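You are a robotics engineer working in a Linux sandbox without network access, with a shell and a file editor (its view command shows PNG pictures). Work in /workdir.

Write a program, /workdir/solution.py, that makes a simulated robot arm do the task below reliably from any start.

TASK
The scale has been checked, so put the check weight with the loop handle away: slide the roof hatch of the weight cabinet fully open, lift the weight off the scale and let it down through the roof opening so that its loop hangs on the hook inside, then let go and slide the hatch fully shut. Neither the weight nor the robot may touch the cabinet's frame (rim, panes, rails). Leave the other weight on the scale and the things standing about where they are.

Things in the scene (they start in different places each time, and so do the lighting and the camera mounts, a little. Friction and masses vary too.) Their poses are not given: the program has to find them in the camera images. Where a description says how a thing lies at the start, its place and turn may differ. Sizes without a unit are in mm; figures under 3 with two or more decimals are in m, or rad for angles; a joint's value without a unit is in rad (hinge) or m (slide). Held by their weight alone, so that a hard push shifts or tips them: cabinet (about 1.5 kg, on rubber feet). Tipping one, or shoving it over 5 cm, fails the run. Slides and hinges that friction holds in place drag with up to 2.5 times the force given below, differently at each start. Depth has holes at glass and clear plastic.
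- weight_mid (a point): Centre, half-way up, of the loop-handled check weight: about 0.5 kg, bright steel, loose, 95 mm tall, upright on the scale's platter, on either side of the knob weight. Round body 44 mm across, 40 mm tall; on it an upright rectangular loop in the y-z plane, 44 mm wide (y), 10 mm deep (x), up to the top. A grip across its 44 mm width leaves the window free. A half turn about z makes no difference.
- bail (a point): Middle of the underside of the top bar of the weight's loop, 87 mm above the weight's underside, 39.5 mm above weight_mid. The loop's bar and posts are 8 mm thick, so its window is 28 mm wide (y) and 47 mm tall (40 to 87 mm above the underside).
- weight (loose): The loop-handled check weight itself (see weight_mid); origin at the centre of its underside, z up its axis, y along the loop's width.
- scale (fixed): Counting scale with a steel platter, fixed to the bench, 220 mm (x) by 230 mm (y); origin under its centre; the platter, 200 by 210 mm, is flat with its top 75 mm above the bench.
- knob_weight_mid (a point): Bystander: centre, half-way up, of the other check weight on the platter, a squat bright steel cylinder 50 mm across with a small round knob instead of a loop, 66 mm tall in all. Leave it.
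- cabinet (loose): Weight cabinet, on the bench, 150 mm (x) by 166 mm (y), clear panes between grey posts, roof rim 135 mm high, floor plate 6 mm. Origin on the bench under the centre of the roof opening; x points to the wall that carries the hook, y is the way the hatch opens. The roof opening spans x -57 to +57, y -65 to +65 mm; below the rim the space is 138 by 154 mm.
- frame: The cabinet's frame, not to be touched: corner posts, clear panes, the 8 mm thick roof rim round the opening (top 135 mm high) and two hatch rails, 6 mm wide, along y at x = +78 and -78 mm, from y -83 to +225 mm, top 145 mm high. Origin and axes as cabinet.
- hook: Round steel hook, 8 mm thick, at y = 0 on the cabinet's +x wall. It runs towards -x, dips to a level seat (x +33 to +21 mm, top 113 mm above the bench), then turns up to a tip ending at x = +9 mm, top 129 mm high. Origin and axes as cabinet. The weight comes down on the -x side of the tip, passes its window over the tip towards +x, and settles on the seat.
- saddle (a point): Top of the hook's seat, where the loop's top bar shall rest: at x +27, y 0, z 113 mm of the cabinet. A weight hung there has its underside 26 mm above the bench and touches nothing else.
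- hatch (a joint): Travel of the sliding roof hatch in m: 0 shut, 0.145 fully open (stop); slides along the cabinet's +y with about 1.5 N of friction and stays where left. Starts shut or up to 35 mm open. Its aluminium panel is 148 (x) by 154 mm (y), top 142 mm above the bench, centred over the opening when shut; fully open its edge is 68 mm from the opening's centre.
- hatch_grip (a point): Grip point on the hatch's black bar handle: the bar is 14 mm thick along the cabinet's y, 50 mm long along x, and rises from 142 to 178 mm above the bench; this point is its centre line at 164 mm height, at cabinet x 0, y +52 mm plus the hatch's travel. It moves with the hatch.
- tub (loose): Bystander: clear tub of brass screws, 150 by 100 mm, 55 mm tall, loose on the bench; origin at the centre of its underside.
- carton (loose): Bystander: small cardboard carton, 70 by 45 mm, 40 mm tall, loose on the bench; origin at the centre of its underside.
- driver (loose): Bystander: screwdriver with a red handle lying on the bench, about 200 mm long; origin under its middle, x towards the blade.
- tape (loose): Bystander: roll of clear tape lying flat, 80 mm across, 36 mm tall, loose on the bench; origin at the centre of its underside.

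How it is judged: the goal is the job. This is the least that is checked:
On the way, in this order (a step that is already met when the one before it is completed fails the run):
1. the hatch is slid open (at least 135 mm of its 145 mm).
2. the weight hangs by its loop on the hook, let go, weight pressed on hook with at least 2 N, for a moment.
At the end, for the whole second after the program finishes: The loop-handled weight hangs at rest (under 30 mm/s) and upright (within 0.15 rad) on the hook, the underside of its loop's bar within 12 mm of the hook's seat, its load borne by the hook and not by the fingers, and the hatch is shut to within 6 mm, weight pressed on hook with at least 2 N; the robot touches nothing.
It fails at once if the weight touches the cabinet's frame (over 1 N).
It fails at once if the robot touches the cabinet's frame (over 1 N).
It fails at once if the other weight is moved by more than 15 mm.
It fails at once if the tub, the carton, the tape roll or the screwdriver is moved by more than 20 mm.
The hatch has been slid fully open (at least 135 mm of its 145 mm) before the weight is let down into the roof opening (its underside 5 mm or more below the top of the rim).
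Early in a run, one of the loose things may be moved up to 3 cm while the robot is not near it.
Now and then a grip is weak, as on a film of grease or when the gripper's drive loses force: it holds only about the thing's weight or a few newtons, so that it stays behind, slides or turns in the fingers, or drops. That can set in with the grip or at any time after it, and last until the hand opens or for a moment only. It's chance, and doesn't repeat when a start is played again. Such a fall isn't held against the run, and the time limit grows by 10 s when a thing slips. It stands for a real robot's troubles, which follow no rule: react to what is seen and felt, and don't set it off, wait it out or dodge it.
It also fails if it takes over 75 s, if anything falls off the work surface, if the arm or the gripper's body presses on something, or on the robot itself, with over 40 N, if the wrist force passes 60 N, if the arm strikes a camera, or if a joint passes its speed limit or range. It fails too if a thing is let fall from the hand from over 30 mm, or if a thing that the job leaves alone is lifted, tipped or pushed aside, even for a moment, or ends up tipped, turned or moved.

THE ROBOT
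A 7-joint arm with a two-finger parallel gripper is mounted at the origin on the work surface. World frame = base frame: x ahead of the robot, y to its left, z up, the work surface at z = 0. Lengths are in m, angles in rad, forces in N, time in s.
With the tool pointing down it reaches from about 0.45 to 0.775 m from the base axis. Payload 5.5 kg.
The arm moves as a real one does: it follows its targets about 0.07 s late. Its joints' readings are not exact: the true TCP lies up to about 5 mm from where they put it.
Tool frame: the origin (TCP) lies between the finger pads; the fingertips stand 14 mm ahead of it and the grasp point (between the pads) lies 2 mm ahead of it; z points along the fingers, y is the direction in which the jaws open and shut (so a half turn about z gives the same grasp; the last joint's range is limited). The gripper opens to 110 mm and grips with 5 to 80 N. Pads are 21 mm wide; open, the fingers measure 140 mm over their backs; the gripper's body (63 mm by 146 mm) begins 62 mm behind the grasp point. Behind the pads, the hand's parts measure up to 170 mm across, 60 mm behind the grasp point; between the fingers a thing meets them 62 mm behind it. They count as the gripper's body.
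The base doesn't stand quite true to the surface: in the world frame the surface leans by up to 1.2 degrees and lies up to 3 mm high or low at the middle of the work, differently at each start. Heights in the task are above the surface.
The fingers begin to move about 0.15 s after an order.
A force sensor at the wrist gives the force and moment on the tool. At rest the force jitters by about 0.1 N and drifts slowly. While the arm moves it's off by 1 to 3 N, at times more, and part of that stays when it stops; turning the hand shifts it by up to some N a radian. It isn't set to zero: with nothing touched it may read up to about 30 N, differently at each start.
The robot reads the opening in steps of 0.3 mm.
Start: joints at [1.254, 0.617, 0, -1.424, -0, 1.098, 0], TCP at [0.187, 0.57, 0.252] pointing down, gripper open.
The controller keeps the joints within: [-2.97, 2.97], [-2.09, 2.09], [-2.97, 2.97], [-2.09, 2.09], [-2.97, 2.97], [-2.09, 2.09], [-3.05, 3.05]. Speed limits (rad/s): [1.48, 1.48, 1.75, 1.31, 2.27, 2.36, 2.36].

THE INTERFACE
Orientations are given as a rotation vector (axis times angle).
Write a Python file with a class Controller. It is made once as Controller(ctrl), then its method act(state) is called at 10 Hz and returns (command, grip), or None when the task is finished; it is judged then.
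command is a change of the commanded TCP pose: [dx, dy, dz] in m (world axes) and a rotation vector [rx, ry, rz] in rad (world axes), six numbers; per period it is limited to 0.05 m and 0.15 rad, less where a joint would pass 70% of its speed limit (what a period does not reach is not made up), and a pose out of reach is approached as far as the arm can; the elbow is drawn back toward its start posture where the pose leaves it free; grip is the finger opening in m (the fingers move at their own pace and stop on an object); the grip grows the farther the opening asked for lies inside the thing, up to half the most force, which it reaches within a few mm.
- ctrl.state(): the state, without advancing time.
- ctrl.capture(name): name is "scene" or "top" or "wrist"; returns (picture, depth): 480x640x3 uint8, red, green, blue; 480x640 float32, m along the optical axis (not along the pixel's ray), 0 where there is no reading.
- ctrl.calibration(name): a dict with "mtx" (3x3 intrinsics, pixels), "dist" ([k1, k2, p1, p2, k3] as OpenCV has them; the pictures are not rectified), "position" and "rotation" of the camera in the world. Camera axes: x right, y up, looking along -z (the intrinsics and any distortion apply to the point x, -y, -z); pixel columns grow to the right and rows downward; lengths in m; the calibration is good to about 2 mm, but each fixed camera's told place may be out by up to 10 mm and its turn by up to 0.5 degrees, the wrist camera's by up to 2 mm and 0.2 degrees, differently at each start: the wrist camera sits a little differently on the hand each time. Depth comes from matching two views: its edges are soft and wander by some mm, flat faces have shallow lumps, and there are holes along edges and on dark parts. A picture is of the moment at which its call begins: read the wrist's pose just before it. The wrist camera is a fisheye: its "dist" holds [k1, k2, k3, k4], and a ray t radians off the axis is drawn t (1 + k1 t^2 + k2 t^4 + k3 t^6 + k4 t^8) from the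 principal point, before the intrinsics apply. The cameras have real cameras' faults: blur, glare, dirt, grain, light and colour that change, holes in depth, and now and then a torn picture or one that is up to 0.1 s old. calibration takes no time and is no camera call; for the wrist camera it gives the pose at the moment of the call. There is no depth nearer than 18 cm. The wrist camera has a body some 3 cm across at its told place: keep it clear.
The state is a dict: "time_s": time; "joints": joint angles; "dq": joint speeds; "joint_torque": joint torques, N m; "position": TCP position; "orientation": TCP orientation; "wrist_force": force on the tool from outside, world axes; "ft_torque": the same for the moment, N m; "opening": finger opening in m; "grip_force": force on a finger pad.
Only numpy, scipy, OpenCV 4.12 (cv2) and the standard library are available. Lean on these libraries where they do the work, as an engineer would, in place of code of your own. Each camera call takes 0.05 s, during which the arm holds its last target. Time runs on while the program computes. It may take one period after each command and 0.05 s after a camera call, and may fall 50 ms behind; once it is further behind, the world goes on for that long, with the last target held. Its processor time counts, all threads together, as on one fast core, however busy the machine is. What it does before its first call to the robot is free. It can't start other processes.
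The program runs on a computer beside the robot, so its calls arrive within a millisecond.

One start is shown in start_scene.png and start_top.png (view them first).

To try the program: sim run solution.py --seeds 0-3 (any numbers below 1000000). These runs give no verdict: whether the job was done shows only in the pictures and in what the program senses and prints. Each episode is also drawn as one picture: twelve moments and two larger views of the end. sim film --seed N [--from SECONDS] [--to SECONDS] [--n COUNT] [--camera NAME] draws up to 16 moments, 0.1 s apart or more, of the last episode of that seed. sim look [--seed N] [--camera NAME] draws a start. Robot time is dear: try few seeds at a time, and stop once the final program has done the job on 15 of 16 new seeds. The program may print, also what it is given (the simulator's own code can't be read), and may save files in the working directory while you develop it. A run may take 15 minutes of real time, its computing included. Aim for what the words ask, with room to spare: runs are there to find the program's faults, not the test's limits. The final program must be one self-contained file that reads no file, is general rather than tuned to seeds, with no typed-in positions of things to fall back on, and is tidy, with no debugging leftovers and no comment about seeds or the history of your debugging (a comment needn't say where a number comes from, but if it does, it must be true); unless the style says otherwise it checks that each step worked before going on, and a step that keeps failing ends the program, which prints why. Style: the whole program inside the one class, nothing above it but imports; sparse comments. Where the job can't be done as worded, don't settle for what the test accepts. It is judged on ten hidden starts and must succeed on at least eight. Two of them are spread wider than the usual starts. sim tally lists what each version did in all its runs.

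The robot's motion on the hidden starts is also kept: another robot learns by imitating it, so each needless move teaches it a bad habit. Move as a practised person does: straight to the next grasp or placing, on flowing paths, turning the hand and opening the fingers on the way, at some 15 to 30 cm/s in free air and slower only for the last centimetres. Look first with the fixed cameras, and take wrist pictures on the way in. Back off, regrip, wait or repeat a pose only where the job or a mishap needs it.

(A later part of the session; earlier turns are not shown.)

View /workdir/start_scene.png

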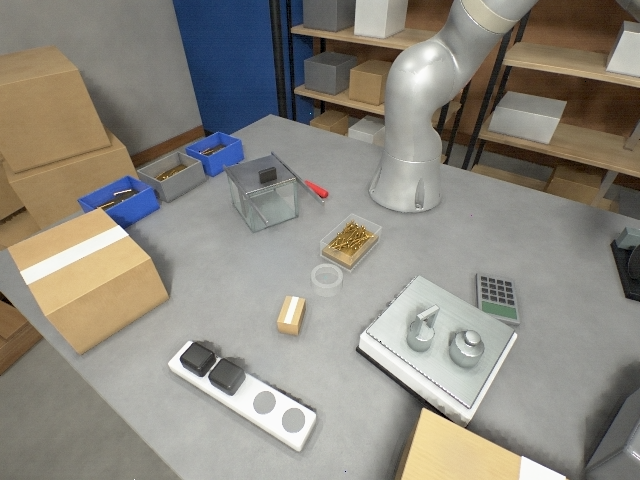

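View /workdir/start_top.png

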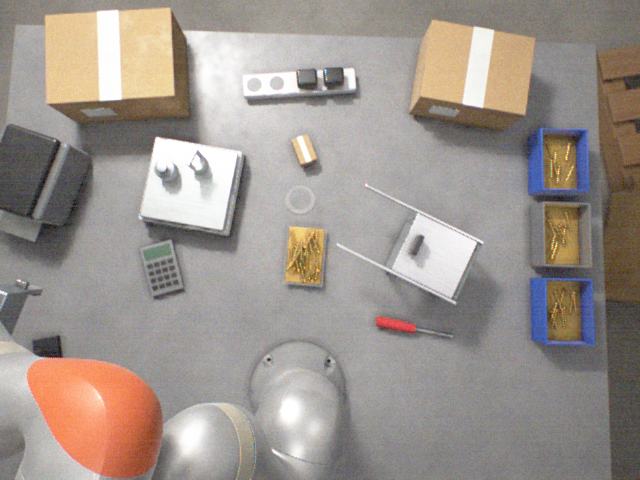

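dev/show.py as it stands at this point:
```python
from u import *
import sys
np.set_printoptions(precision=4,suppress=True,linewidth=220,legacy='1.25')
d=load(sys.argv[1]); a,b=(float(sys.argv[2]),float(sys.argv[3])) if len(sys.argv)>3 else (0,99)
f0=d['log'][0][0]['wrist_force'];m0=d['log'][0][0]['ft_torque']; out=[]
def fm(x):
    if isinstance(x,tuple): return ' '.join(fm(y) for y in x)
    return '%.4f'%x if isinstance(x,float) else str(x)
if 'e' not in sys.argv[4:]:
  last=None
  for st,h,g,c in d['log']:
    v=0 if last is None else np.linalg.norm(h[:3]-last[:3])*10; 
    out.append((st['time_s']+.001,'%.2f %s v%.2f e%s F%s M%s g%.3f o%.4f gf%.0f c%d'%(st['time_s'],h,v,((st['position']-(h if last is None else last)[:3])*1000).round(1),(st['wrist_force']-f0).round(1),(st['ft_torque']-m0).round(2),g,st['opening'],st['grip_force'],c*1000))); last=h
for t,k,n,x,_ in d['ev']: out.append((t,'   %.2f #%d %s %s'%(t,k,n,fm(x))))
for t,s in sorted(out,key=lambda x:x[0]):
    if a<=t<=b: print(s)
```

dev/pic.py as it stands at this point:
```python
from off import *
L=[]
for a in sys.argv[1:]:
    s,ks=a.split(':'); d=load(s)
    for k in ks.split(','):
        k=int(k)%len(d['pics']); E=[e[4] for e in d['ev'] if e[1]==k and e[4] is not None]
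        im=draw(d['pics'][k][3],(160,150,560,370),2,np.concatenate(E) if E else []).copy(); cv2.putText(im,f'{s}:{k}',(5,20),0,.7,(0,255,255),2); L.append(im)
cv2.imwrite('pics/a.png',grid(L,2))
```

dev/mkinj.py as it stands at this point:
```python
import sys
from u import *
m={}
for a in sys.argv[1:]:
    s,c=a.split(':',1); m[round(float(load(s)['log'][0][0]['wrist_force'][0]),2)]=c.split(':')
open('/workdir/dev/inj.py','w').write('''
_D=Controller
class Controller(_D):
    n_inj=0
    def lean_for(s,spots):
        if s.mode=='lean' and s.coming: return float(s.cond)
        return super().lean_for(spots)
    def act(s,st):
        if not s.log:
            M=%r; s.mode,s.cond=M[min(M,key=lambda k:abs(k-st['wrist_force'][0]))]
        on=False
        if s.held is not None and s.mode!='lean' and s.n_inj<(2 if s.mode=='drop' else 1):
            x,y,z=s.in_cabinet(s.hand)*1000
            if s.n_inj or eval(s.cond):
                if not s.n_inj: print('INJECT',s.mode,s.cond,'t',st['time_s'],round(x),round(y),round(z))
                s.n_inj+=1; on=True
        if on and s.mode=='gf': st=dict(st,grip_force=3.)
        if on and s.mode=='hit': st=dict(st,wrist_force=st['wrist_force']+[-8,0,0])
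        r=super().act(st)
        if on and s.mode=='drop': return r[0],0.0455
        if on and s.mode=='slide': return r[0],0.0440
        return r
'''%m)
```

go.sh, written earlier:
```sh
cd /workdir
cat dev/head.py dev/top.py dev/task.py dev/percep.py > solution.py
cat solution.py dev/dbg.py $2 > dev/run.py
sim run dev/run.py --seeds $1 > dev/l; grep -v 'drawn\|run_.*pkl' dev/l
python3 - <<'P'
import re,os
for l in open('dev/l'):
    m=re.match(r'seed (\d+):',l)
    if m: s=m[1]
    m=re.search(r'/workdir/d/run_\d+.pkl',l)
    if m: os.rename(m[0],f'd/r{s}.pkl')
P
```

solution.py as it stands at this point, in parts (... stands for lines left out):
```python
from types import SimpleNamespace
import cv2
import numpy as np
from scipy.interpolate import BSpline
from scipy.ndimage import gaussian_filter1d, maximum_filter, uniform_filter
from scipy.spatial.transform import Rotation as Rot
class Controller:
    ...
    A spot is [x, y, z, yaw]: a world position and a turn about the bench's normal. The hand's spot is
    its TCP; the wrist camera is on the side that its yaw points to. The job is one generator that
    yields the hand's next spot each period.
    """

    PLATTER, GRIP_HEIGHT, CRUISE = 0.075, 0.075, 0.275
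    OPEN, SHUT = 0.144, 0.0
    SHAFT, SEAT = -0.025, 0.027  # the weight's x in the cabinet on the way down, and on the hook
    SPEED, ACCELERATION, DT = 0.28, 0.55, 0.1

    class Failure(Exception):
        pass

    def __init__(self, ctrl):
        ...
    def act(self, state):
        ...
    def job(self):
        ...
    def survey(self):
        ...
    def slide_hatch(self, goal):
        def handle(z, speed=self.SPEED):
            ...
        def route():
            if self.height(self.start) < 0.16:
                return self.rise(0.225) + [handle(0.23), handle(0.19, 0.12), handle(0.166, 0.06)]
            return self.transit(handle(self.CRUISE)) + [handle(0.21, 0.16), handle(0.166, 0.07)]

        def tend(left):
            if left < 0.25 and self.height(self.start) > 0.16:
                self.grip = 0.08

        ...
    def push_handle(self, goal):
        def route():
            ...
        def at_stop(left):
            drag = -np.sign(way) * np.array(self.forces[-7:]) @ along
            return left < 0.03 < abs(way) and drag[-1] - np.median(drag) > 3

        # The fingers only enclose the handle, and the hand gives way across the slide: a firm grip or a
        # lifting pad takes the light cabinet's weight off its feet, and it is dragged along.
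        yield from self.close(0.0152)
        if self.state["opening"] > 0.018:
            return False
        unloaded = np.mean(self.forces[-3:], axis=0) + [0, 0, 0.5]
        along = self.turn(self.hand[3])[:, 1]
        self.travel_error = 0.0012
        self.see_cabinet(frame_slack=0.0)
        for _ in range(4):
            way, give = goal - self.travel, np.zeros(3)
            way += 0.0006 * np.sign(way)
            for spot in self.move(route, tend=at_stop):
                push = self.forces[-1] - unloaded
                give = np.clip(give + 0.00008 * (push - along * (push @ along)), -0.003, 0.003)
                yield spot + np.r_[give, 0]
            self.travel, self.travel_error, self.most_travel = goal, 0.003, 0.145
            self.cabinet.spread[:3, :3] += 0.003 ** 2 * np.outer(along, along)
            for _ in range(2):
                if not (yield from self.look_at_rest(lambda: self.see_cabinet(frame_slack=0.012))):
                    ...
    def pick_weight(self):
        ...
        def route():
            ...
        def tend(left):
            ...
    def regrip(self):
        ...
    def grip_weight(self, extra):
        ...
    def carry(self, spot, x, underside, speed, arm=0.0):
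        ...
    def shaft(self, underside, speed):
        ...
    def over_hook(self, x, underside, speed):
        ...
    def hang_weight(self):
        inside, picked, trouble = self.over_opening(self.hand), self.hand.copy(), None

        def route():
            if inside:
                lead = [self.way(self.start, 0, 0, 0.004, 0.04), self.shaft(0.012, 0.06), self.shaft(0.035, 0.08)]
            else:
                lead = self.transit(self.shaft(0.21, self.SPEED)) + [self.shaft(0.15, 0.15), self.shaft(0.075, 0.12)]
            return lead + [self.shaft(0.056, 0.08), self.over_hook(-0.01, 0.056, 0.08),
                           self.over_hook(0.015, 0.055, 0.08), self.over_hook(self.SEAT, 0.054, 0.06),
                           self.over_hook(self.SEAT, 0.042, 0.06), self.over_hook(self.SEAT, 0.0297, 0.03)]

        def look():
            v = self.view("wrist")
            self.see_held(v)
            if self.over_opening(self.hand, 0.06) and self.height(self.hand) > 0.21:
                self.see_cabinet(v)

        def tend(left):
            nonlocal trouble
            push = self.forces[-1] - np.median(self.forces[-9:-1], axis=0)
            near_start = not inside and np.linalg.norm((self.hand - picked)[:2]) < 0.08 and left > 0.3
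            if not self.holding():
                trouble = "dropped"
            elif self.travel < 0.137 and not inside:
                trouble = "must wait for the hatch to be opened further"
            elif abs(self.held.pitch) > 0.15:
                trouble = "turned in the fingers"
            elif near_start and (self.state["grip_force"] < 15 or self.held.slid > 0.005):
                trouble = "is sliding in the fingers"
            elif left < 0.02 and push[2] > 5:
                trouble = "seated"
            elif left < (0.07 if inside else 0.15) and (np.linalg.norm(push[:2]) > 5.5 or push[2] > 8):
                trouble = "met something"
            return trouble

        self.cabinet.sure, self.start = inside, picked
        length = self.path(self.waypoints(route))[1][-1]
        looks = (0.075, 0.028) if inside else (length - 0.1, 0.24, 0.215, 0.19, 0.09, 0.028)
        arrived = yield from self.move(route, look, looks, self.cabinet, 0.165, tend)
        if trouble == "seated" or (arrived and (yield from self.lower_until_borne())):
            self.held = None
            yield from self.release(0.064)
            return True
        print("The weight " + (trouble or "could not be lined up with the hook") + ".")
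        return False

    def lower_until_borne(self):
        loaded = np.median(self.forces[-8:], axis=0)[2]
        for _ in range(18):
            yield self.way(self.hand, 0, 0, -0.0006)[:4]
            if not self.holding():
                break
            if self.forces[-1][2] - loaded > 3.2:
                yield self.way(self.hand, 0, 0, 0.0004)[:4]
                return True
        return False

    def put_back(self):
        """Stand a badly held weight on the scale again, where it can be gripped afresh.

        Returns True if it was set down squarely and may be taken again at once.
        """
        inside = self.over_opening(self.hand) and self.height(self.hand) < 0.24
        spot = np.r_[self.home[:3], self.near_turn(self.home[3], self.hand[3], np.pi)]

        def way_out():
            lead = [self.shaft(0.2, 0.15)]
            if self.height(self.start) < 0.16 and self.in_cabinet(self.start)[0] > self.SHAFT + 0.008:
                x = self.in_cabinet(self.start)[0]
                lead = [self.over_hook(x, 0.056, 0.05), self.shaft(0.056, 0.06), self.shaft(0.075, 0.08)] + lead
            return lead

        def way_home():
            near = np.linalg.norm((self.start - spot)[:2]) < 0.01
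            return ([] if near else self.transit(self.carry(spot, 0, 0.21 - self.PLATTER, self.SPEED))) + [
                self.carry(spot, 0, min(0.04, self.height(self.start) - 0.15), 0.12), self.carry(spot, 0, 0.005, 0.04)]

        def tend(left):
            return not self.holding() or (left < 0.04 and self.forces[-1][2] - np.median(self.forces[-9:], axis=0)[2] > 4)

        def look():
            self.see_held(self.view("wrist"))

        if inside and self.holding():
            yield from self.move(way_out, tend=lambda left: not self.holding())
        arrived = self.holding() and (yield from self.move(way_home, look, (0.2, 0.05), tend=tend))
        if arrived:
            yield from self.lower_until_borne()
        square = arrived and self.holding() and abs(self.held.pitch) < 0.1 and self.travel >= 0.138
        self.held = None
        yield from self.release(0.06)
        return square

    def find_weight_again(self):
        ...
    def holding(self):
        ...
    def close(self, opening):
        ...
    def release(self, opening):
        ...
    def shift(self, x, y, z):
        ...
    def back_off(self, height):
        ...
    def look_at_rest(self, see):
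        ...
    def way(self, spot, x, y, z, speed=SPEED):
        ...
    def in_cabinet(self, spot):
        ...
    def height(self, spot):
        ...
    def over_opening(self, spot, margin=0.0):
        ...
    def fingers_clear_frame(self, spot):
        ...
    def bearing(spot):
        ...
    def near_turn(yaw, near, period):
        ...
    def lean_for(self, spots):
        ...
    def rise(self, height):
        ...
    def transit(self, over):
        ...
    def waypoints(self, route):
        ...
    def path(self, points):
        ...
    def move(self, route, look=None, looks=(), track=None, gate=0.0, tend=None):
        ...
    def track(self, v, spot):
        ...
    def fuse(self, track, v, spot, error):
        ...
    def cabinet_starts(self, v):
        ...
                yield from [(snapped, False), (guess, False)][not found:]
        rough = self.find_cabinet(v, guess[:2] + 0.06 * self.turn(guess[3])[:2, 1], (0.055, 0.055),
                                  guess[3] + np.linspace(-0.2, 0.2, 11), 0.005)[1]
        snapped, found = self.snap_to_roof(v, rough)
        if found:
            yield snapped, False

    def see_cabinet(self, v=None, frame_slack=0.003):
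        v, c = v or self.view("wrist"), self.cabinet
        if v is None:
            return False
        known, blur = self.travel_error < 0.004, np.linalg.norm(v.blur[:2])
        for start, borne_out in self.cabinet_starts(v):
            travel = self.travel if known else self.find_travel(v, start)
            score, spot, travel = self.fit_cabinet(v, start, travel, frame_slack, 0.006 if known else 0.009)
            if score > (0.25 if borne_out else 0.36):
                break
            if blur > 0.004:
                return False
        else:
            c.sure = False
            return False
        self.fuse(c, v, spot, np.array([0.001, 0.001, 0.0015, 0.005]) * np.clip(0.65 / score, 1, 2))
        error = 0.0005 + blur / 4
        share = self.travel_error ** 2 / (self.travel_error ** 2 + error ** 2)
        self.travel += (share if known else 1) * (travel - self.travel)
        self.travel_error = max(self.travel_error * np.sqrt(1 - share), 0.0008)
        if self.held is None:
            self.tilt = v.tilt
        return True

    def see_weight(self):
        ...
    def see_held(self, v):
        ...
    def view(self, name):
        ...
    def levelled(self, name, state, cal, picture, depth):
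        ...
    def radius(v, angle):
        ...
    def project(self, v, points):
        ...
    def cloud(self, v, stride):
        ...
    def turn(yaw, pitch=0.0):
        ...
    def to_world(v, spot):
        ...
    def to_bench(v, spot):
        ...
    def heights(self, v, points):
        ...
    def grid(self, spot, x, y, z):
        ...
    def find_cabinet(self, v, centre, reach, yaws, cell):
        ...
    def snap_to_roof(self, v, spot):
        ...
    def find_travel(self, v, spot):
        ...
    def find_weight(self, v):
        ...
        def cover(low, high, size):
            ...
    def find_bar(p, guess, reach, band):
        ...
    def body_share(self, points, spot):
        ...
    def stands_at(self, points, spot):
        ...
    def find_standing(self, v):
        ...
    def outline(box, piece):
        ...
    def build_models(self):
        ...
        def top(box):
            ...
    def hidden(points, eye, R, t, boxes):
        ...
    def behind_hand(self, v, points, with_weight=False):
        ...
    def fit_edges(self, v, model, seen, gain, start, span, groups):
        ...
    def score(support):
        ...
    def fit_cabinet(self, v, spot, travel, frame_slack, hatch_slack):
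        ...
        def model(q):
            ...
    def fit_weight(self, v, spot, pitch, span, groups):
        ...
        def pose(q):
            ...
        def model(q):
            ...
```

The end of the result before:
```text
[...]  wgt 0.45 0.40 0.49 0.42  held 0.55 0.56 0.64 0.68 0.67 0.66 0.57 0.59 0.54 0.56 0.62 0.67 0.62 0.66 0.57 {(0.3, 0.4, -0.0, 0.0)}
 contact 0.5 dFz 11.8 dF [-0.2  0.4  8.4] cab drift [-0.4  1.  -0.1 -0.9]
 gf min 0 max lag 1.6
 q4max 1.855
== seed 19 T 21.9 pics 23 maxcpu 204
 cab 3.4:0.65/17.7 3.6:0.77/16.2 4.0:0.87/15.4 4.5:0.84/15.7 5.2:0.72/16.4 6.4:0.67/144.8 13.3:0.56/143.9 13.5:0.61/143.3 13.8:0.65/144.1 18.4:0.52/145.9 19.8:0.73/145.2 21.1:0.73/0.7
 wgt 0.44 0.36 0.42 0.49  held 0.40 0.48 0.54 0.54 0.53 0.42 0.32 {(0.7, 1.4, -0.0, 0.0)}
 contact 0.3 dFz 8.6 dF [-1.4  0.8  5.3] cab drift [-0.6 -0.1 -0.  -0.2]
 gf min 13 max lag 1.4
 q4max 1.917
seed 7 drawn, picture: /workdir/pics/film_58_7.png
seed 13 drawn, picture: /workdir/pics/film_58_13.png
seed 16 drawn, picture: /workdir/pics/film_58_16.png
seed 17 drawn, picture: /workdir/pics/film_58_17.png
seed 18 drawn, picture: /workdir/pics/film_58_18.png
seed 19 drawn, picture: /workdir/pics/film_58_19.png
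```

```bash
cd /workdir; python3 dev/show.py 7 15.9 17.6 | cut -c1-170; python3 dev/show.py 17 17.8 19.4 | cut -c1-170; python3 dev/pic.py 7:19,20 17:20,21 13:18,19 16:18,19
```

View /workdir/pics/a.png

```text
15.95 [ 0.5728 -0.3544  0.1306  0.1662] v0.08 e[-5.4 -0.8 -0.2] F[-1.1 -0.7 -4.8] M[-0.04  0.05  0.12] g0.034 o0.0437 gf40 c4
16.05 [ 0.5807 -0.353   0.1304  0.1662] v0.08 e[-5.4 -0.8 -0.2] F[-0.8 -0.7 -3.7] M[-0.04  0.    0.12] g0.034 o0.0437 gf40 c4
16.15 [ 0.5885 -0.3517  0.1301  0.1662] v0.08 e[-5.3 -0.8 -0.1] F[-0.   0.3 -4. ] M[-0.02 -0.    0.12] g0.034 o0.0437 gf40 c4
16.25 [ 0.5958 -0.3505  0.1297  0.1662] v0.07 e[-5.2 -0.8 -0. ] F[-0.4 -0.  -5. ] M[-0.02  0.01  0.12] g0.034 o0.0437 gf40 c2
16.35 [ 0.6009 -0.3496  0.1267  0.1662] v0.06 e[-4.9 -0.7  0.1] F[-0.3 -0.8 -5.5] M[-0.04  0.01  0.12] g0.034 o0.0437 gf40 c3
   16.45 #17 fit_weight 0.3759 [ 0.5982 -0.3469  0.0502  0.1663] 0.0207
   16.45 #17 see_held {'x': -0.0008000000000000043, 'y': 0.0011500000000000015, 'z': -0.0033155555555555577, 'pitch': 0.0207142857142857, 'slid': 0.0033155555555555577, '
16.45 [ 0.6014 -0.3494  0.1227  0.1662] v0.04 e[-3.4 -0.6  1.9] F[ 0.7 -0.5  0.5] M[-0.02 -0.01  0.12] g0.034 o0.0450 gf0 c69
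16.60 [ 0.6014 -0.3493  0.118   0.1662] v0.05 e[-0.3 -0.1  2.5] F[-0.2 -0.3  0.6] M[-0.03  0.02  0.11] g0.034 o0.0453 gf0 c6
16.70 [ 0.6014 -0.3494  0.1213  0.1662] v0.03 e[ 0.2 -0.2  3.6] F[-9.1  4.2 47.6] M[0.96 1.9  0.15] g0.034 o0.0434 gf40 c1
16.80 [ 0.6014 -0.3494  0.1213  0.1662] v0.00 e[ 0.5 -0.3  0.2] F[-9.5  4.5 39.1] M[1.   1.87 0.17] g0.064 o0.0434 gf40 c2
16.90 [ 0.6014 -0.3494  0.1213  0.1662] v0.00 e[ 0.3 -0.3  0.9] F[-3.   0.7 18. ] M[0.22 0.63 0.14] g0.064 o0.0434 gf40 c0
17.00 [ 0.6013 -0.3495  0.1243  0.1662] v0.03 e[ 0.2 -0.1  0.4] F[-0.  -0.6 -0.4] M[-0.02  0.02  0.13] g0.064 o0.0525 gf0 c0
17.10 [ 0.6013 -0.3496  0.1329  0.1662] v0.09 e[-0.   0.1 -2. ] F[ 0.2 -0.2 -0.9] M[-0.02  0.02  0.11] g0.064 o0.0626 gf0 c1
17.20 [ 0.6011 -0.3499  0.1469  0.1662] v0.14 e[-0.1  0.2 -5.6] F[ 0.4 -0.2 -0.5] M[-0.02  0.02  0.12] g0.064 o0.0639 gf0 c4
17.30 [ 0.6009 -0.3503  0.1662  0.1662] v0.19 e[-0.   0.3 -9.3] F[ 0.3 -0.1 -0. ] M[-0.03  0.03  0.12] g0.064 o0.0639 gf0 c3
17.40 [ 0.6007 -0.3506  0.1849  0.1662] v0.19 e[  0.1   0.3 -12.8] F[-0.6 -0.5 -0.6] M[-0.02  0.02  0.12] g0.064 o0.0639 gf0 c4
17.50 [ 0.6005 -0.3509  0.198   0.1662] v0.13 e[  0.2   0.2 -12.4] F[-0.4 -0.7 -1.3] M[-0.03 -0.    0.12] g0.064 o0.0639 gf0 c1
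17.80 [ 0.4867 -0.2832  0.1056 -0.3692] v0.03 e[-0.2  0.   2.6] F[ 0.9  0.2 -3.9] M[-0.05  0.24 -0.02] g0.034 o0.0437 gf40 c2
17.90 [ 0.4867 -0.2832  0.1053 -0.3692] v0.00 e[-0.1  0.   2. ] F[-0.   0.2 -4.5] M[-0.05  0.24 -0.01] g0.034 o0.0437 gf40 c1
18.00 [ 0.4867 -0.2832  0.1047 -0.3692] v0.01 e[-0.1  0.   0.1] F[ 2.2 -0.7 -3.3] M[-0.18 -0.07 -0.02] g0.034 o0.0437 gf40 c1
18.10 [ 0.4867 -0.2832  0.1041 -0.3692] v0.01 e[ 0.1 -0.   0.3] F[ 2.5 -0.9 -2.5] M[-0.2  -0.12 -0.03] g0.034 o0.0437 gf40 c0
18.20 [ 0.4867 -0.2832  0.1035 -0.3692] v0.01 e[ 0.2 -0.1  0.4] F[ 3.5 -1.3 -1.5] M[-0.25 -0.26 -0.02] g0.034 o0.0437 gf40 c0
18.30 [ 0.4867 -0.2832  0.1029 -0.3692] v0.01 e[ 0.2 -0.1  0.4] F[ 4.2 -1.2 -0.8] M[-0.31 -0.43 -0.03] g0.034 o0.0437 gf40 c0
18.40 [ 0.4867 -0.2832  0.1033 -0.3692] v0.00 e[ 0.4 -0.2  0.5] F[ 5.3 -1.9  0. ] M[-0.38 -0.61 -0.03] g0.034 o0.0437 gf40 c0
18.50 [ 0.4867 -0.2832  0.1033 -0.3692] v0.00 e[ 0.4 -0.2 -0.1] F[ 5.9 -2.3 -1.3] M[-0.43 -0.74 -0.03] g0.064 o0.0437 gf40 c2
18.60 [ 0.4867 -0.2832  0.1033 -0.3692] v0.00 e[ 0.4 -0.1  0.1] F[ 5.7 -2.  -2.1] M[-0.42 -0.71 -0.03] g0.064 o0.0437 gf40 c0
18.70 [ 0.4867 -0.2832  0.1063 -0.3692] v0.03 e[ 0.1 -0.   0. ] F[0.1 0.1 0.7] M[-0.04  0.25 -0.02] g0.064 o0.0528 gf0 c2
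18.80 [ 0.4867 -0.2834  0.1149 -0.3692] v0.09 e[-0.1  0.1 -2. ] F[-0.1 -0.2 -0.1] M[-0.03  0.25 -0.02] g0.064 o0.0626 gf0 c1
18.90 [ 0.4866 -0.2837  0.1289 -0.3692] v0.14 e[-0.1  0.2 -5.6] F[ 0.7  0.1 -0.8] M[-0.05  0.28 -0.03] g0.064 o0.0639 gf0 c2
19.00 [ 0.4865 -0.284   0.1482 -0.3692] v0.19 e[-0.1  0.3 -9.3] F[ 0.1  0.3 -0.4] M[-0.06  0.26 -0.02] g0.064 o0.0639 gf0 c2
19.10 [ 0.4864 -0.2844  0.1692 -0.3692] v0.21 e[  0.    0.3 -12.7] F[ 0.5  0.2 -1.3] M[-0.05  0.25 -0.01] g0.064 o0.0639 gf0 c2
19.20 [ 0.4863 -0.2847  0.1868 -0.3692] v0.18 e[  0.1   0.2 -14. ] F[0.9 0.2 0.3] M[-0.05  0.26 -0.03] g0.064 o0.0639 gf0 c1
19.30 [ 0.4864 -0.2841  0.1989 -0.3692] v0.12 e[  0.2   0.2 -11.7] F[-0.2  0.1  1.9] M[-0.05  0.25 -0.03] g0.064 o0.0639 gf0 c0
```

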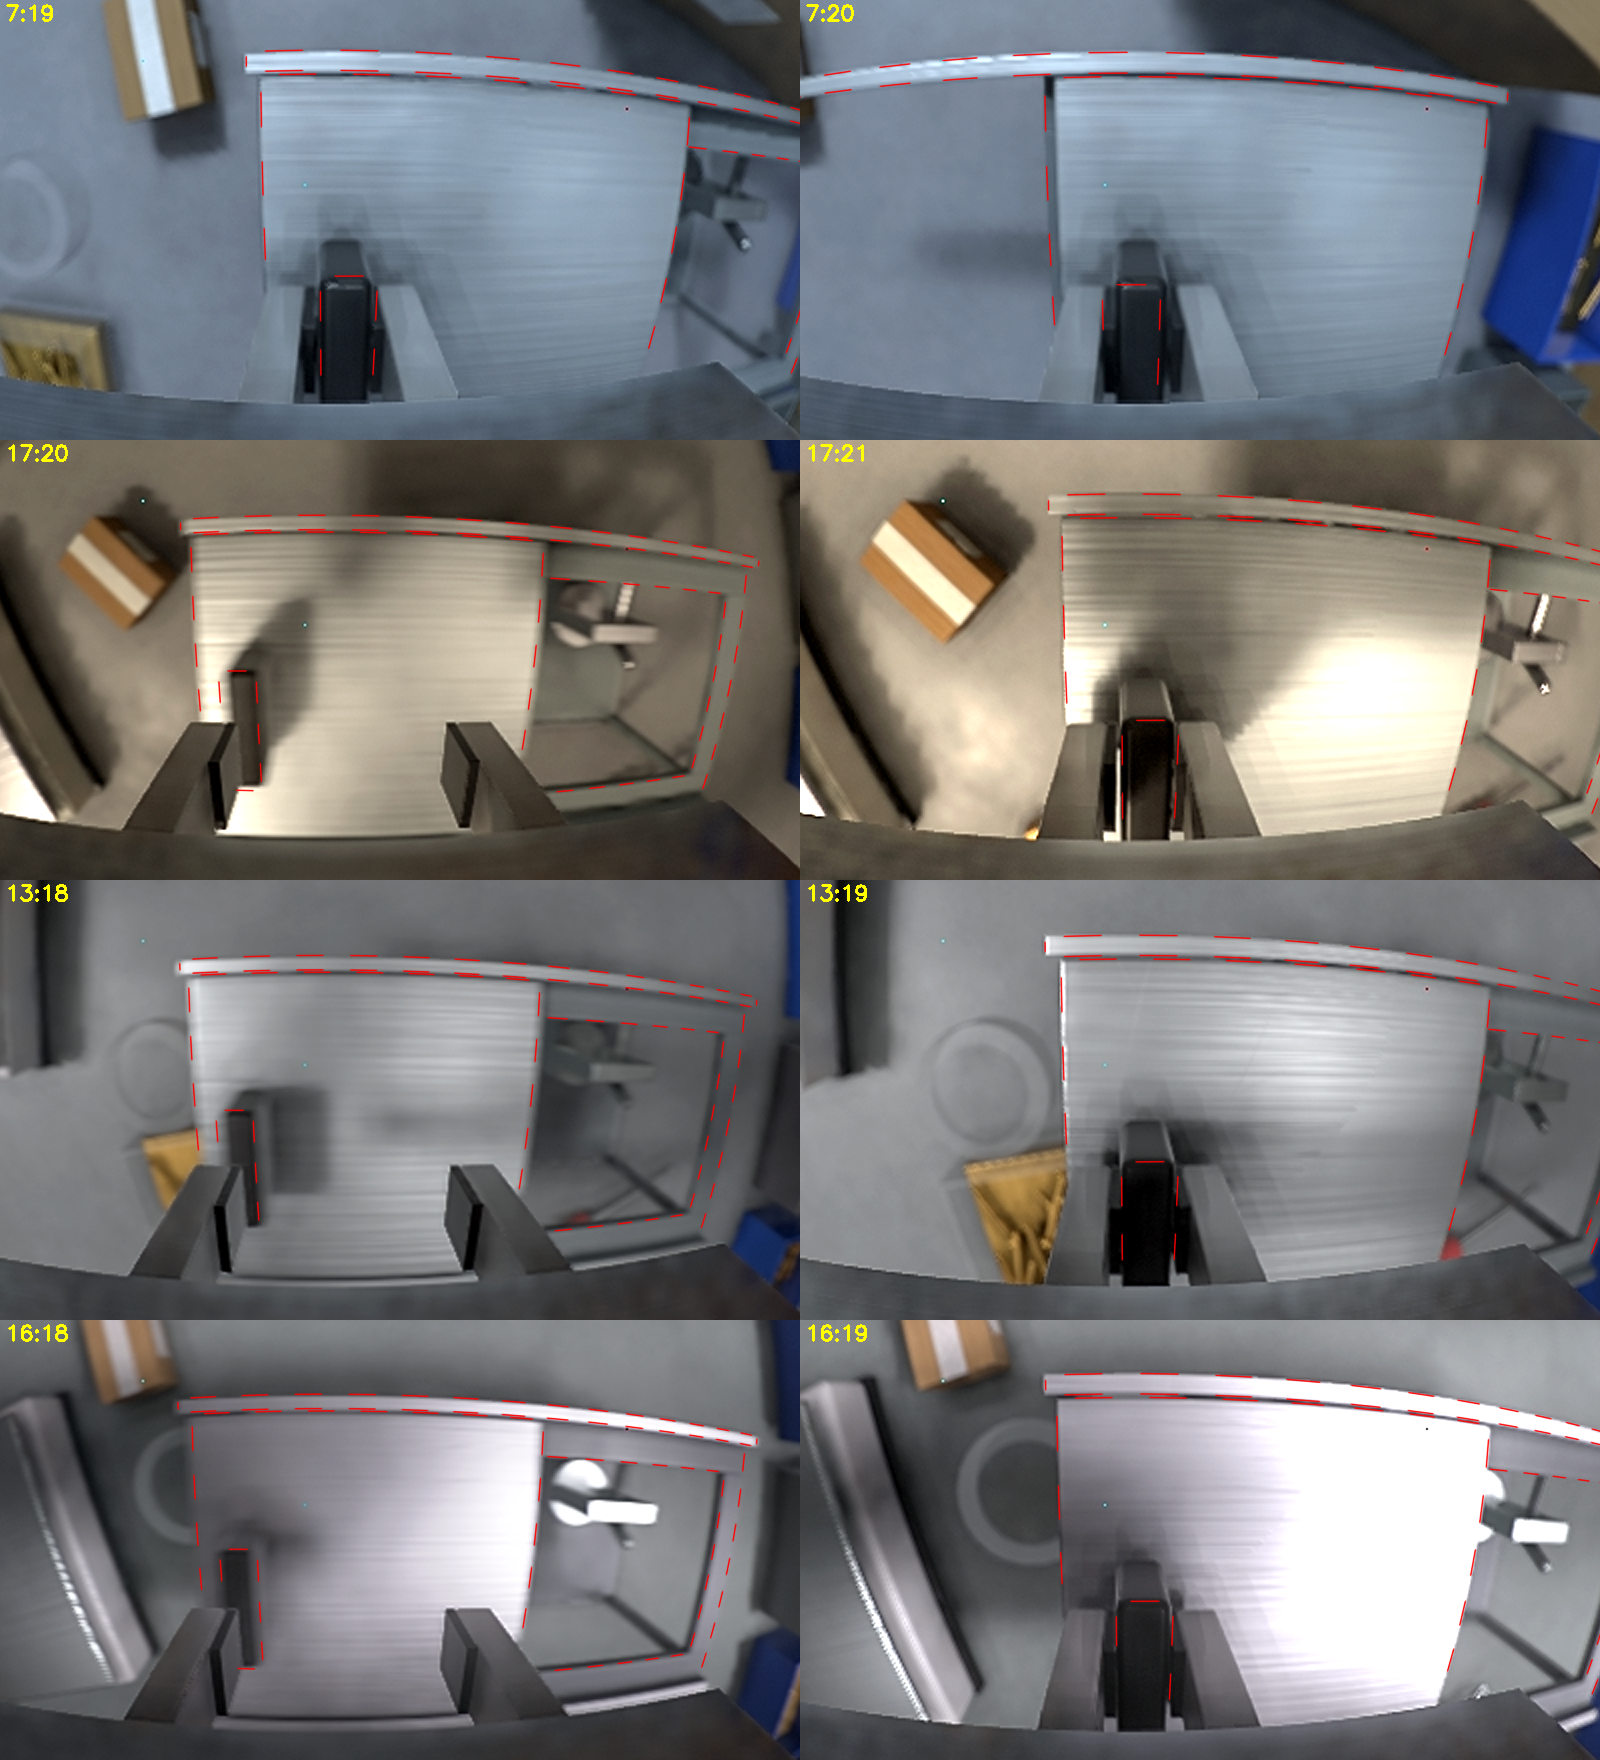

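```bash
cd /workdir; python3 - <<'E'
def rep(a,b):
    global s
    assert a in s,a
    s=s.replace(a,b)
s=open('dev/task.py').read()
rep("np.median(self.forces[-9:-1], axis=0)","np.median(self.forces[-20:], axis=0)")
rep("""            elif left < 0.02 and push[2] > 5:
                trouble = "seated"
""","""            elif left < 0.026 and push[2] > 3.5:
                return True
""")
rep("""        arrived = yield from self.move(route, look, looks, self.cabinet, 0.165, tend)
        if trouble == "seated" or (arrived and (yield from self.lower_until_borne())):
""","""        yield from self.move(route, look, looks, self.cabinet, 0.165, tend)
        gap = np.linalg.norm((route()[-1][:4] - self.hand)[:3])
        if not trouble and gap < 0.035 and (yield from self.lower_until_borne(gap + 0.009)):
""")
a=s.index("    def lower_until_borne"); b=s.index("    def put_back")
s=s[:a]+'''    def lower_until_borne(self, most):
        loaded = np.median(self.forces[-20:], axis=0)
        for _ in range(int(most / 0.0006)):
            push = self.forces[-1] - loaded
            if not self.holding():
                break
            if push[2] > 3.2 or (push[2] > 1.5 and np.linalg.norm(push[:2]) > 2.5):
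                if np.linalg.norm(self.step) < 0.001:
                    yield self.way(self.hand, 0, 0, 0.0004)[:4]
                    return True
                yield self.hand
            else:
                yield self.way(self.hand, 0, 0, -0.0006)[:4]
        return False

'''+s[b:]
rep("            yield from self.lower_until_borne()","            yield from self.lower_until_borne(0.011)")
rep("self.over_hook(self.SEAT, 0.054, 0.06)","self.over_hook(self.SEAT, 0.054, 0.055)"); rep("self.SEAT, 0.042, 0.06","self.SEAT, 0.042, 0.045")
rep("""            self.travel, self.travel_error, self.most_travel = goal, 0.003, 0.145
""","""            self.travel += (self.hand - give_start)[:3] @ along - 0.0006 * np.sign(way)
            self.travel_error, self.most_travel = 0.003, 0.145
""".replace("give_start","self.start"))
rep("self.see_cabinet(frame_slack=0.012)","self.see_cabinet(None, 0.012, 0.002)")
rep("frame_slack=0.003):","frame_slack=0.003, hatch_slack=0.006):"); rep("0.006 if known else 0.009","hatch_slack if known else 0.009")
open('dev/task.py','w').write(s)
E
sed -i 's/-0.025, 0.027 /-0.025, 0.028 /' dev/top.py
python3 dev/mkinj.py '17:gf:0' '7:drop:abs(y)<9 and z<140 and x>12' '13:drop:abs(y)<9 and z<140 and x>-5'; bash dev/go.sh 7,13,17 dev/inj.py; python3 dev/sum.py 7 13 17| grep -v 'survey\|inn'; cat solution.py | sed -n 1,420p
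```

```text
seed 7: ran (23.3 s)
  peaks (forces smoothed over 0.04 s; joint_speed as a share of its limit): {'wrist_N': 8.25, 'joint_speed': 0.54}
  printed:
    INJECT drop abs(y)<9 and z<140 and x>12 t 16.25 14 0 132
seed 13: ran (21.6 s)
  peaks (forces smoothed over 0.04 s; joint_speed as a share of its limit): {'wrist_N': 19.45, 'joint_speed': 0.45}
  printed:
    INJECT drop abs(y)<9 and z<140 and x>-5 t 14.35 -1 0 133
seed 17: ran (23.25 s)
  peaks (forces smoothed over 0.04 s; joint_speed as a share of its limit): {'wrist_N': 8.36, 'joint_speed': 0.37}
  printed:
3 run
== seed 7 T 21.9 pics 22 maxcpu 198
 cab 3.5:0.46/27.1 3.8:0.75/27.3 4.0:0.76/27.9 4.7:0.61/28.6 5.2:0.52/27.9 6.4:0.60/143.8 14.4:0.62/143.0 14.6:0.74/144.0 14.8:0.73/144.1 18.4:0.52/144.5 19.7:0.60/144.3 21.1:0.57/1.5
 wgt 0.27 0.42 0.58 0.54  held 0.54 0.64 0.55 0.57 0.49 0.41 {(-0.8, 1.2, -0.0, 0.0)}
 contact 27.9 dFz 5.2 dF [ 0.4 -1.2  2.5] cab drift [-0.8  0.6  0.2 -0.8]
 gf min 0 max lag 1.7
 q4max 1.903
== seed 13 T 20.2 pics 22 maxcpu 178
 cab 3.0:0.60/4.2 3.4:0.70/5.4 3.6:0.77/3.5 4.3:0.79/3.2 4.8:0.67/3.1 6.2:0.64/144.1 12.8:0.56/144.1 12.9:0.57/144.4 13.2:0.65/144.0 16.8:0.61/144.1 18.0:0.64/143.9 19.4:0.58/-0.4
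 wgt 0.45 0.46 0.51 0.55  held 0.59 0.56 0.42 0.44 0.45 0.35 {(0.7, -0.5, -0.0, 0.0)}
 contact 28.0 dFz 8.2 dF [-2.  -0.4 10.2] cab drift [-0.8 -0.1  0.1  0.8]
 gf min 0 max lag 2.2
 q4max 1.938
== seed 17 T 21.9 pics 23 maxcpu 174
 cab 3.1:0.55/22.6 3.4:0.71/22.8 3.8:0.83/21.3 4.3:0.80/21.7 5.0:0.76/21.6 6.2:0.63/144.5 13.2:0.60/142.9 13.4:0.64/143.9 13.7:0.75/145.5 18.3:0.57/144.1 19.6:0.62/144.5 21.0:0.64/2.1
 wgt 0.34 0.41 0.52 0.59  held 0.48 0.59 0.58 0.66 0.68 0.60 0.59 {(-0.9, 1.1, -0.0, 0.0)}
 contact 0.7 dFz 3.4 dF [ 3.7 -1.5  1.4] cab drift [-0.4  0.1  0.1 -0.3]
 gf min 40 max lag 1.9
 q4max 1.895
from types import SimpleNamespace

import cv2
import numpy as np
from scipy.interpolate import BSpline
from scipy.ndimage import gaussian_filter1d, maximum_filter, uniform_filter
from scipy.spatial.transform import Rotation as Rot


class Controller:
    """Opens the hatch, hangs the loop-handled weight on the hook and shuts the hatch.

    A spot is [x, y, z, yaw]: a world position and a turn about the bench's normal. The hand's spot is
    its TCP; the wrist camera is on the side that its yaw points to. The job is one generator that
    yields the hand's next spot each period.
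    """

    PLATTER, GRIP_HEIGHT, CRUISE = 0.075, 0.075, 0.275
    OPEN, SHUT = 0.144, 0.0
    SHAFT, SEAT = -0.025, 0.028  # the weight's x in the cabinet on the way down, and on the hook
    SPEED, ACCELERATION, DT = 0.28, 0.55, 0.1

    class Failure(Exception):
        pass

    def __init__(self, ctrl):
        cv2.setNumThreads(1)
        self.build_models()
        self.ctrl, self.rays, self.forces = ctrl, {}, []
        self.state = ctrl.state()
        self.rotation = Rot.from_rotvec(self.state["orientation"])
        ahead = self.rotation.apply([-1, 0, 0])
        self.hand = np.r_[self.state["position"], np.arctan2(ahead[1], ahead[0])]
        self.step, self.tilt, self.grip = np.zeros(4), np.eye(3), 0.11
        self.lean, self.coming = 0.0, []
        self.cabinet = self.weight = self.held = self.home = None
        self.travel, self.travel_error, self.most_travel = 0.018, 0.008, 0.035
        self.script = self.job()

    def act(self, state):
        self.state = state
        self.forces.append(state["wrist_force"])
        try:
            target = next(self.script)
        except StopIteration:
            return None
        except self.Failure as failure:
            print("Stopped:", failure)
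            return None
        # The arm trails its target by 0.7 of a step; a larger gap is motion that the controller dropped.
        dropped = (self.hand - 0.7 * self.step)[:3] - state["position"]
        if np.linalg.norm(dropped) < 0.002 + 0.3 * np.linalg.norm(self.step[:3]):
            dropped = np.zeros(3)
        if np.linalg.norm(self.step) < 1e-5 and abs(state["dq"]).max() < 0.01:
            self.rotation = Rot.from_rotvec(state["orientation"])
        if self.held is None:
            self.lean += np.clip(self.lean_for([target, *self.coming]) - self.lean, -0.035, 0.035)
        wanted = Rot.from_matrix(self.tilt @ self.turn(target[3], np.pi + self.lean))
        twist = np.clip((wanted * self.rotation.inv()).as_rotvec(), [-0.04, -0.04, -0.135], [0.04, 0.04, 0.135])
        self.rotation = Rot.from_rotvec(twist) * self.rotation
        self.step, self.hand = target - self.hand, target
        return np.r_[self.step[:3] + 0.3 * dropped, twist], self.grip

    # ---------------------------------------------------------------- the job

    def job(self):
        self.survey()
        yield from self.slide_hatch(self.OPEN)
        gripped = yield from self.pick_weight()
        for _ in range(5):
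            if gripped and (yield from self.hang_weight()):
                break
            if gripped and (yield from self.put_back()):
                gripped = yield from self.regrip()
                continue
            if (yield from self.find_weight_again()):
                break
            if self.travel < 0.138:
                yield from self.slide_hatch(self.OPEN)
            gripped = yield from self.pick_weight()
        else:
            raise self.Failure("the weight could not be brought to the hook in five tries")
        yield from self.slide_hatch(self.SHUT)
        yield from self.shift(0, 0, 0.045)

    def survey(self):
        cabinet_score, weight_score = 0.45, 0.03
        for name in ("top", "scene") * 2:
            v = self.view(name)
            if v is None:
                continue
            if cabinet_score < 0.65:
                score, spot = self.find_cabinet(v, (0.53, 0), (0.28, 0.6), np.arange(-3.1, 3.15, 0.1), 0.007)
                if score > cabinet_score:
                    spot[3] = self.near_turn(spot[3], self.bearing(spot), 2 * np.pi)
                    cabinet_score, self.cabinet, self.tilt = score, self.track(v, spot), v.tilt
            if weight_score < 0.06:
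                score, spot = self.find_weight(v)
                if score > weight_score:
                    weight_score, self.weight = score, self.track(v, spot)
            if cabinet_score >= 0.65 and weight_score >= 0.06:
                break
        if self.cabinet is None or self.weight is None:
            raise self.Failure("the fixed cameras do not show the cabinet and the weight")

    def slide_hatch(self, goal):
        def handle(z, speed=self.SPEED):
            return self.way(self.cabinet.spot, 0, 0.052 + self.travel, z, speed)

        def route():
            if self.height(self.start) < 0.16:
                return self.rise(0.225) + [handle(0.23), handle(0.19, 0.12), handle(0.166, 0.06)]
            return self.transit(handle(self.CRUISE)) + [handle(0.21, 0.16), handle(0.166, 0.07)]

        def tend(left):
            if left < 0.25 and self.height(self.start) > 0.16:
                self.grip = 0.08

        self.coming = []
        for _ in range(3):
            self.cabinet.sure = False
            looks = (0.075,) if self.height(self.hand) < 0.16 else (0.17, 0.105, 0.07, 0.003)
            if (yield from self.move(route, self.see_cabinet, looks, self.cabinet, 0.035, tend)):
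                done = yield from self.push_handle(goal)
                yield from self.release(0.07 if goal == self.OPEN else 0.045)
                if done:
                    return
            print("The hatch is not where it should be; trying again.")
            yield from self.back_off(self.CRUISE)
            self.travel_error = 0.008
            yield from self.look_at_rest(self.see_cabinet)
        raise self.Failure("the hatch cannot be slid")

    def push_handle(self, goal):
        def route():
            return [self.way(self.start, 0, 0.85 * way, 0, 0.18), self.way(self.start, 0, way, 0, 0.05)]

        def at_stop(left):
            drag = -np.sign(way) * np.array(self.forces[-7:]) @ along
            return left < 0.03 < abs(way) and drag[-1] - np.median(drag) > 3

        # The fingers only enclose the handle, and the hand gives way across the slide: a firm grip or a
        # lifting pad takes the light cabinet's weight off its feet, and it is dragged along.
        yield from self.close(0.0152)
        if self.state["opening"] > 0.018:
            return False
        unloaded = np.mean(self.forces[-3:], axis=0) + [0, 0, 0.5]
        along = self.turn(self.hand[3])[:, 1]
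        self.travel_error = 0.0012
        self.see_cabinet(frame_slack=0.0)
        for _ in range(4):
            way, give = goal - self.travel, np.zeros(3)
            way += 0.0006 * np.sign(way)
            for spot in self.move(route, tend=at_stop):
                push = self.forces[-1] - unloaded
                give = np.clip(give + 0.00008 * (push - along * (push @ along)), -0.003, 0.003)
                yield spot + np.r_[give, 0]
            self.travel += (self.hand - self.start)[:3] @ along - 0.0006 * np.sign(way)
            self.travel_error, self.most_travel = 0.003, 0.145
            self.cabinet.spread[:3, :3] += 0.003 ** 2 * np.outer(along, along)
            for _ in range(2):
                if not (yield from self.look_at_rest(lambda: self.see_cabinet(None, 0.012, 0.002))):
                    return False
                if (goal - self.travel) * np.sign(goal - 0.07) < 0.0035:
                    return True
        return False

    def pick_weight(self):
        w = self.weight
        inside = self.over_opening(w.spot)
        # Near the bench the loop is taken higher up, to keep the gripper's body above the rails.
        extra = 0.015 if w.level < 0.03 else 0.0
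        middle = self.cabinet.spot[3] if inside else (self.bearing(w.spot) + self.cabinet.spot[3]) / 2
        w.spot[3], w.sure = self.near_turn(w.spot[3], middle, np.pi), False

        def route():
            top = max(self.CRUISE - w.level, 0.2)
            return self.transit(self.way(w.spot, 0, 0, top)) + [
                self.way(w.spot, 0, 0, top - 0.07, 0.15), self.way(w.spot, 0, 0, self.GRIP_HEIGHT + 0.002 + extra, 0.07)]

        def tend(left):
            self.grip = 0.06 if extra else 0.07
            # The lean cannot change while the weight is held, so it must suit the hook as well.
            self.coming = [route()[-1]] + [self.way(self.cabinet.spot, x, 0, z) for x, z in (
                (self.SHAFT, 0.26), (self.SHAFT, 0.13), (self.SEAT, 0.13))]
            if extra and w.sure and not self.fingers_clear_frame(w.spot):
                raise self.Failure("the weight stands too near the frame to be gripped")

        gate = 0.1 if extra else 0.042
        if not (yield from self.move(route, self.see_weight, gate + np.array([0.15, 0.09, 0.055, 0.03]), w, gate, tend)):
            print("The weight is not where it was seen.")
            return False
        if self.home is None:
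            self.home = w.spot.copy()
        return (yield from self.grip_weight(extra))

    def regrip(self):
        spot = np.r_[self.home[:3], self.hand[3]]
        yield from self.move(lambda: [self.way(spot, 0, 0, self.GRIP_HEIGHT + 0.002, 0.07)])
        return (yield from self.grip_weight(0.0))

    def grip_weight(self, extra):
        yield from self.close(0.034)
        if not self.holding():
            print("The fingers missed the weight.")
            return False
        self.held = SimpleNamespace(x=0.0, y=0.0, z=-extra, pitch=0.0, slid=0.0, seen=False)
        self.see_held(self.view("wrist"))
        return True

    def carry(self, spot, x, underside, speed, arm=0.0):
        """The waypoint that puts the held weight at x of spot, reckoned at arm below the grip."""
        h = self.held
        return self.way(spot, x + arm * np.sin(h.pitch), 0, underside + self.GRIP_HEIGHT + 0.002 - h.z, speed)

    def shaft(self, underside, speed):
        return self.carry(self.cabinet.spot, self.SHAFT, underside, speed, 0.055)

    def over_hook(self, x, underside, speed):
        return self.carry(self.cabinet.spot, x, underside, speed, -0.012)

    def hang_weight(self):
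        inside, picked, trouble = self.over_opening(self.hand), self.hand.copy(), None

        def route():
            if inside:
                lead = [self.way(self.start, 0, 0, 0.004, 0.04), self.shaft(0.012, 0.06), self.shaft(0.035, 0.08)]
            else:
                lead = self.transit(self.shaft(0.21, self.SPEED)) + [self.shaft(0.15, 0.15), self.shaft(0.075, 0.12)]
            return lead + [self.shaft(0.056, 0.08), self.over_hook(-0.01, 0.056, 0.08),
                           self.over_hook(0.015, 0.055, 0.08), self.over_hook(self.SEAT, 0.054, 0.055),
                           self.over_hook(self.SEAT, 0.042, 0.045), self.over_hook(self.SEAT, 0.0297, 0.03)]

        def look():
            v = self.view("wrist")
            self.see_held(v)
            if self.over_opening(self.hand, 0.06) and self.height(self.hand) > 0.21:
                self.see_cabinet(v)

        def tend(left):
            nonlocal trouble
            push = self.forces[-1] - np.median(self.forces[-20:], axis=0)
            near_start = not inside and np.linalg.norm((self.hand - picked)[:2]) < 0.08 and left > 0.3
            if not self.holding():
                trouble = "dropped"
            elif self.travel < 0.137 and not inside:
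                trouble = "must wait for the hatch to be opened further"
            elif abs(self.held.pitch) > 0.15:
                trouble = "turned in the fingers"
            elif near_start and (self.state["grip_force"] < 15 or self.held.slid > 0.005):
                trouble = "is sliding in the fingers"
            elif left < 0.026 and push[2] > 3.5:
                return True
            elif left < (0.07 if inside else 0.15) and (np.linalg.norm(push[:2]) > 5.5 or push[2] > 8):
                trouble = "met something"
            return trouble

        self.cabinet.sure, self.start = inside, picked
        length = self.path(self.waypoints(route))[1][-1]
        looks = (0.075, 0.028) if inside else (length - 0.1, 0.24, 0.215, 0.19, 0.09, 0.028)
        yield from self.move(route, look, looks, self.cabinet, 0.165, tend)
        gap = np.linalg.norm((route()[-1][:4] - self.hand)[:3])
        if not trouble and gap < 0.035 and (yield from self.lower_until_borne(gap + 0.009)):
            self.held = None
            yield from self.release(0.064)
            return True
        print("The weight " + (trouble or "could not be lined up with the hook") + ".")
        return False

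    def lower_until_borne(self, most):
        loaded = np.median(self.forces[-20:], axis=0)
        for _ in range(int(most / 0.0006)):
            push = self.forces[-1] - loaded
            if not self.holding():
                break
            if push[2] > 3.2 or (push[2] > 1.5 and np.linalg.norm(push[:2]) > 2.5):
                if np.linalg.norm(self.step) < 0.001:
                    yield self.way(self.hand, 0, 0, 0.0004)[:4]
                    return True
                yield self.hand
            else:
                yield self.way(self.hand, 0, 0, -0.0006)[:4]
        return False

    def put_back(self):
        """Stand a badly held weight on the scale again, where it can be gripped afresh.

        Returns True if it was set down squarely and may be taken again at once.
        """
        inside = self.over_opening(self.hand) and self.height(self.hand) < 0.24
        spot = np.r_[self.home[:3], self.near_turn(self.home[3], self.hand[3], np.pi)]

        def way_out():
            lead = [self.shaft(0.2, 0.15)]
            if self.height(self.start) < 0.16 and self.in_cabinet(self.start)[0] > self.SHAFT + 0.008:
                x = self.in_cabinet(self.start)[0]
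                lead = [self.over_hook(x, 0.056, 0.05), self.shaft(0.056, 0.06), self.shaft(0.075, 0.08)] + lead
            return lead

        def way_home():
            near = np.linalg.norm((self.start - spot)[:2]) < 0.01
            return ([] if near else self.transit(self.carry(spot, 0, 0.21 - self.PLATTER, self.SPEED))) + [
                self.carry(spot, 0, min(0.04, self.height(self.start) - 0.15), 0.12), self.carry(spot, 0, 0.005, 0.04)]

        def tend(left):
            return not self.holding() or (left < 0.04 and self.forces[-1][2] - np.median(self.forces[-9:], axis=0)[2] > 4)

        def look():
            self.see_held(self.view("wrist"))

        if inside and self.holding():
            yield from self.move(way_out, tend=lambda left: not self.holding())
        arrived = self.holding() and (yield from self.move(way_home, look, (0.2, 0.05), tend=tend))
        if arrived:
            yield from self.lower_until_borne(0.011)
        square = arrived and self.holding() and abs(self.held.pitch) < 0.1 and self.travel >= 0.138
        self.held = None
        yield from self.release(0.06)
        return square

    def find_weight_again(self):
        """Look for the weight from above. Returns True if it has come to hang on the hook."""
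        if self.state["opening"] < 0.055:
            yield from self.release(0.06)
        yield from self.back_off(0.31)
        self.grip = 0.11
        start = self.weight.spot if self.home is None else self.home
        for share in (None, 0.0, 0.5, 1.0):
            if share is not None:
                place = np.r_[start[:2] + share * (self.cabinet.spot - start)[:2], self.cabinet.spot[2:]]
                yield from self.move(lambda: self.transit(self.way(place, -0.04, 0, 0.34)))
            for _ in range(2):
                yield self.hand
                yield self.hand
                v = self.view("wrist")
                spot = None if v is None else self.find_standing(v)
                if spot is None:
                    continue
                self.weight = self.track(v, spot)
                if self.over_opening(self.hand, 0.2):
                    self.travel_error = 0.008
                    self.see_cabinet(v)
                x, y, z = self.in_cabinet(self.weight.spot)
                return abs(x - self.SEAT) < 0.012 and abs(y) < 0.016 and abs(z - 0.026) < 0.007
        raise self.Failure("the weight is nowhere to be seen standing upright")

    # ---------------------------------------------------------------- hand and arm

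    def holding(self):
        return 0.04 < self.state["opening"] < 0.05

    def close(self, opening):
        self.grip = opening
        for tick in range(10):
            before = self.state["opening"]
            yield self.hand
            now = self.state["opening"]
            if tick >= 2 and (self.state["grip_force"] > 30 or before - now < 0.001 or now < opening + 0.001):
                return

    def release(self, opening):
        clear = min(self.state["opening"] + 0.006, opening - 0.001)
        self.grip = opening
        for _ in range(10):
            yield self.hand
            if self.state["opening"] > clear:
                return

    def shift(self, x, y, z):
        yield from self.move(lambda: [self.way(self.start, x, y, z, 0.2)])

    def back_off(self, height):
        if height - self.height(self.hand) > 0.01:
            yield from self.shift(0, 0, height - self.height(self.hand))

    def look_at_rest(self, see):
        if np.linalg.norm(self.step) > 0.0005:
            yield self.hand
        for _ in range(3):
            if see():
                return True
            yield self.hand
        return False

    def way(self, spot, x, y, z, speed=SPEED):
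        """A waypoint: a spot shifted along its own axes, and the speed allowed there."""
        return np.r_[spot[:3] + self.tilt @ self.turn(spot[3]) @ [x, y, z], spot[3], speed]

    def in_cabinet(self, spot):
        return (spot[:3] - self.cabinet.spot[:3]) @ self.tilt @ self.turn(self.cabinet.spot[3])

    def height(self, spot):
        return self.in_cabinet(spot)[2]

    def over_opening(self, spot, margin=0.0):
        return (abs(self.in_cabinet(spot)[:2]) < np.array([0.057, 0.065]) + margin).all()

    def fingers_clear_frame(self, spot):
        rim = [self.way(spot, x, y, 0) for x in (-0.013, 0.013) for y in np.linspace(-0.046, 0.046, 7)]
        if self.over_opening(spot):
            return self.in_cabinet(spot)[0] < -0.003 and all(self.over_opening(p, -0.003) for p in rim)
        return all((abs(self.in_cabinet(p)[:2] - [0, 0.071]) > [0.092, 0.165]).any() for p in rim)

    @staticmethod
    def bearing(spot):
        return np.arctan2(spot[1], spot[0])

    @staticmethod
    def near_turn(yaw, near, period):
        return near + (yaw - near + period / 2) % period - period / 2

    def lean_for(self, spots):
        """The least pitch about the jaws' axis that keeps the wrist within the elbow's range at all spots."""
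        leans = np.arange(-0.2, 0.2 if self.coming else 0.35, 0.002)
        tool = 0.27 * np.c_[np.sin(leans), 0 * leans, np.cos(leans)]
        reach = np.array([np.linalg.norm(s[:3] + tool @ (self.tilt @ self.turn(s[3])).T - [0, 0, 0.36], axis=1)
                          for s in spots])
        excess = np.maximum(abs(reach - 0.611) - 0.189, 0).max(axis=0)
        return leans[np.argmin(excess + 0.02 * abs(leans))]
```

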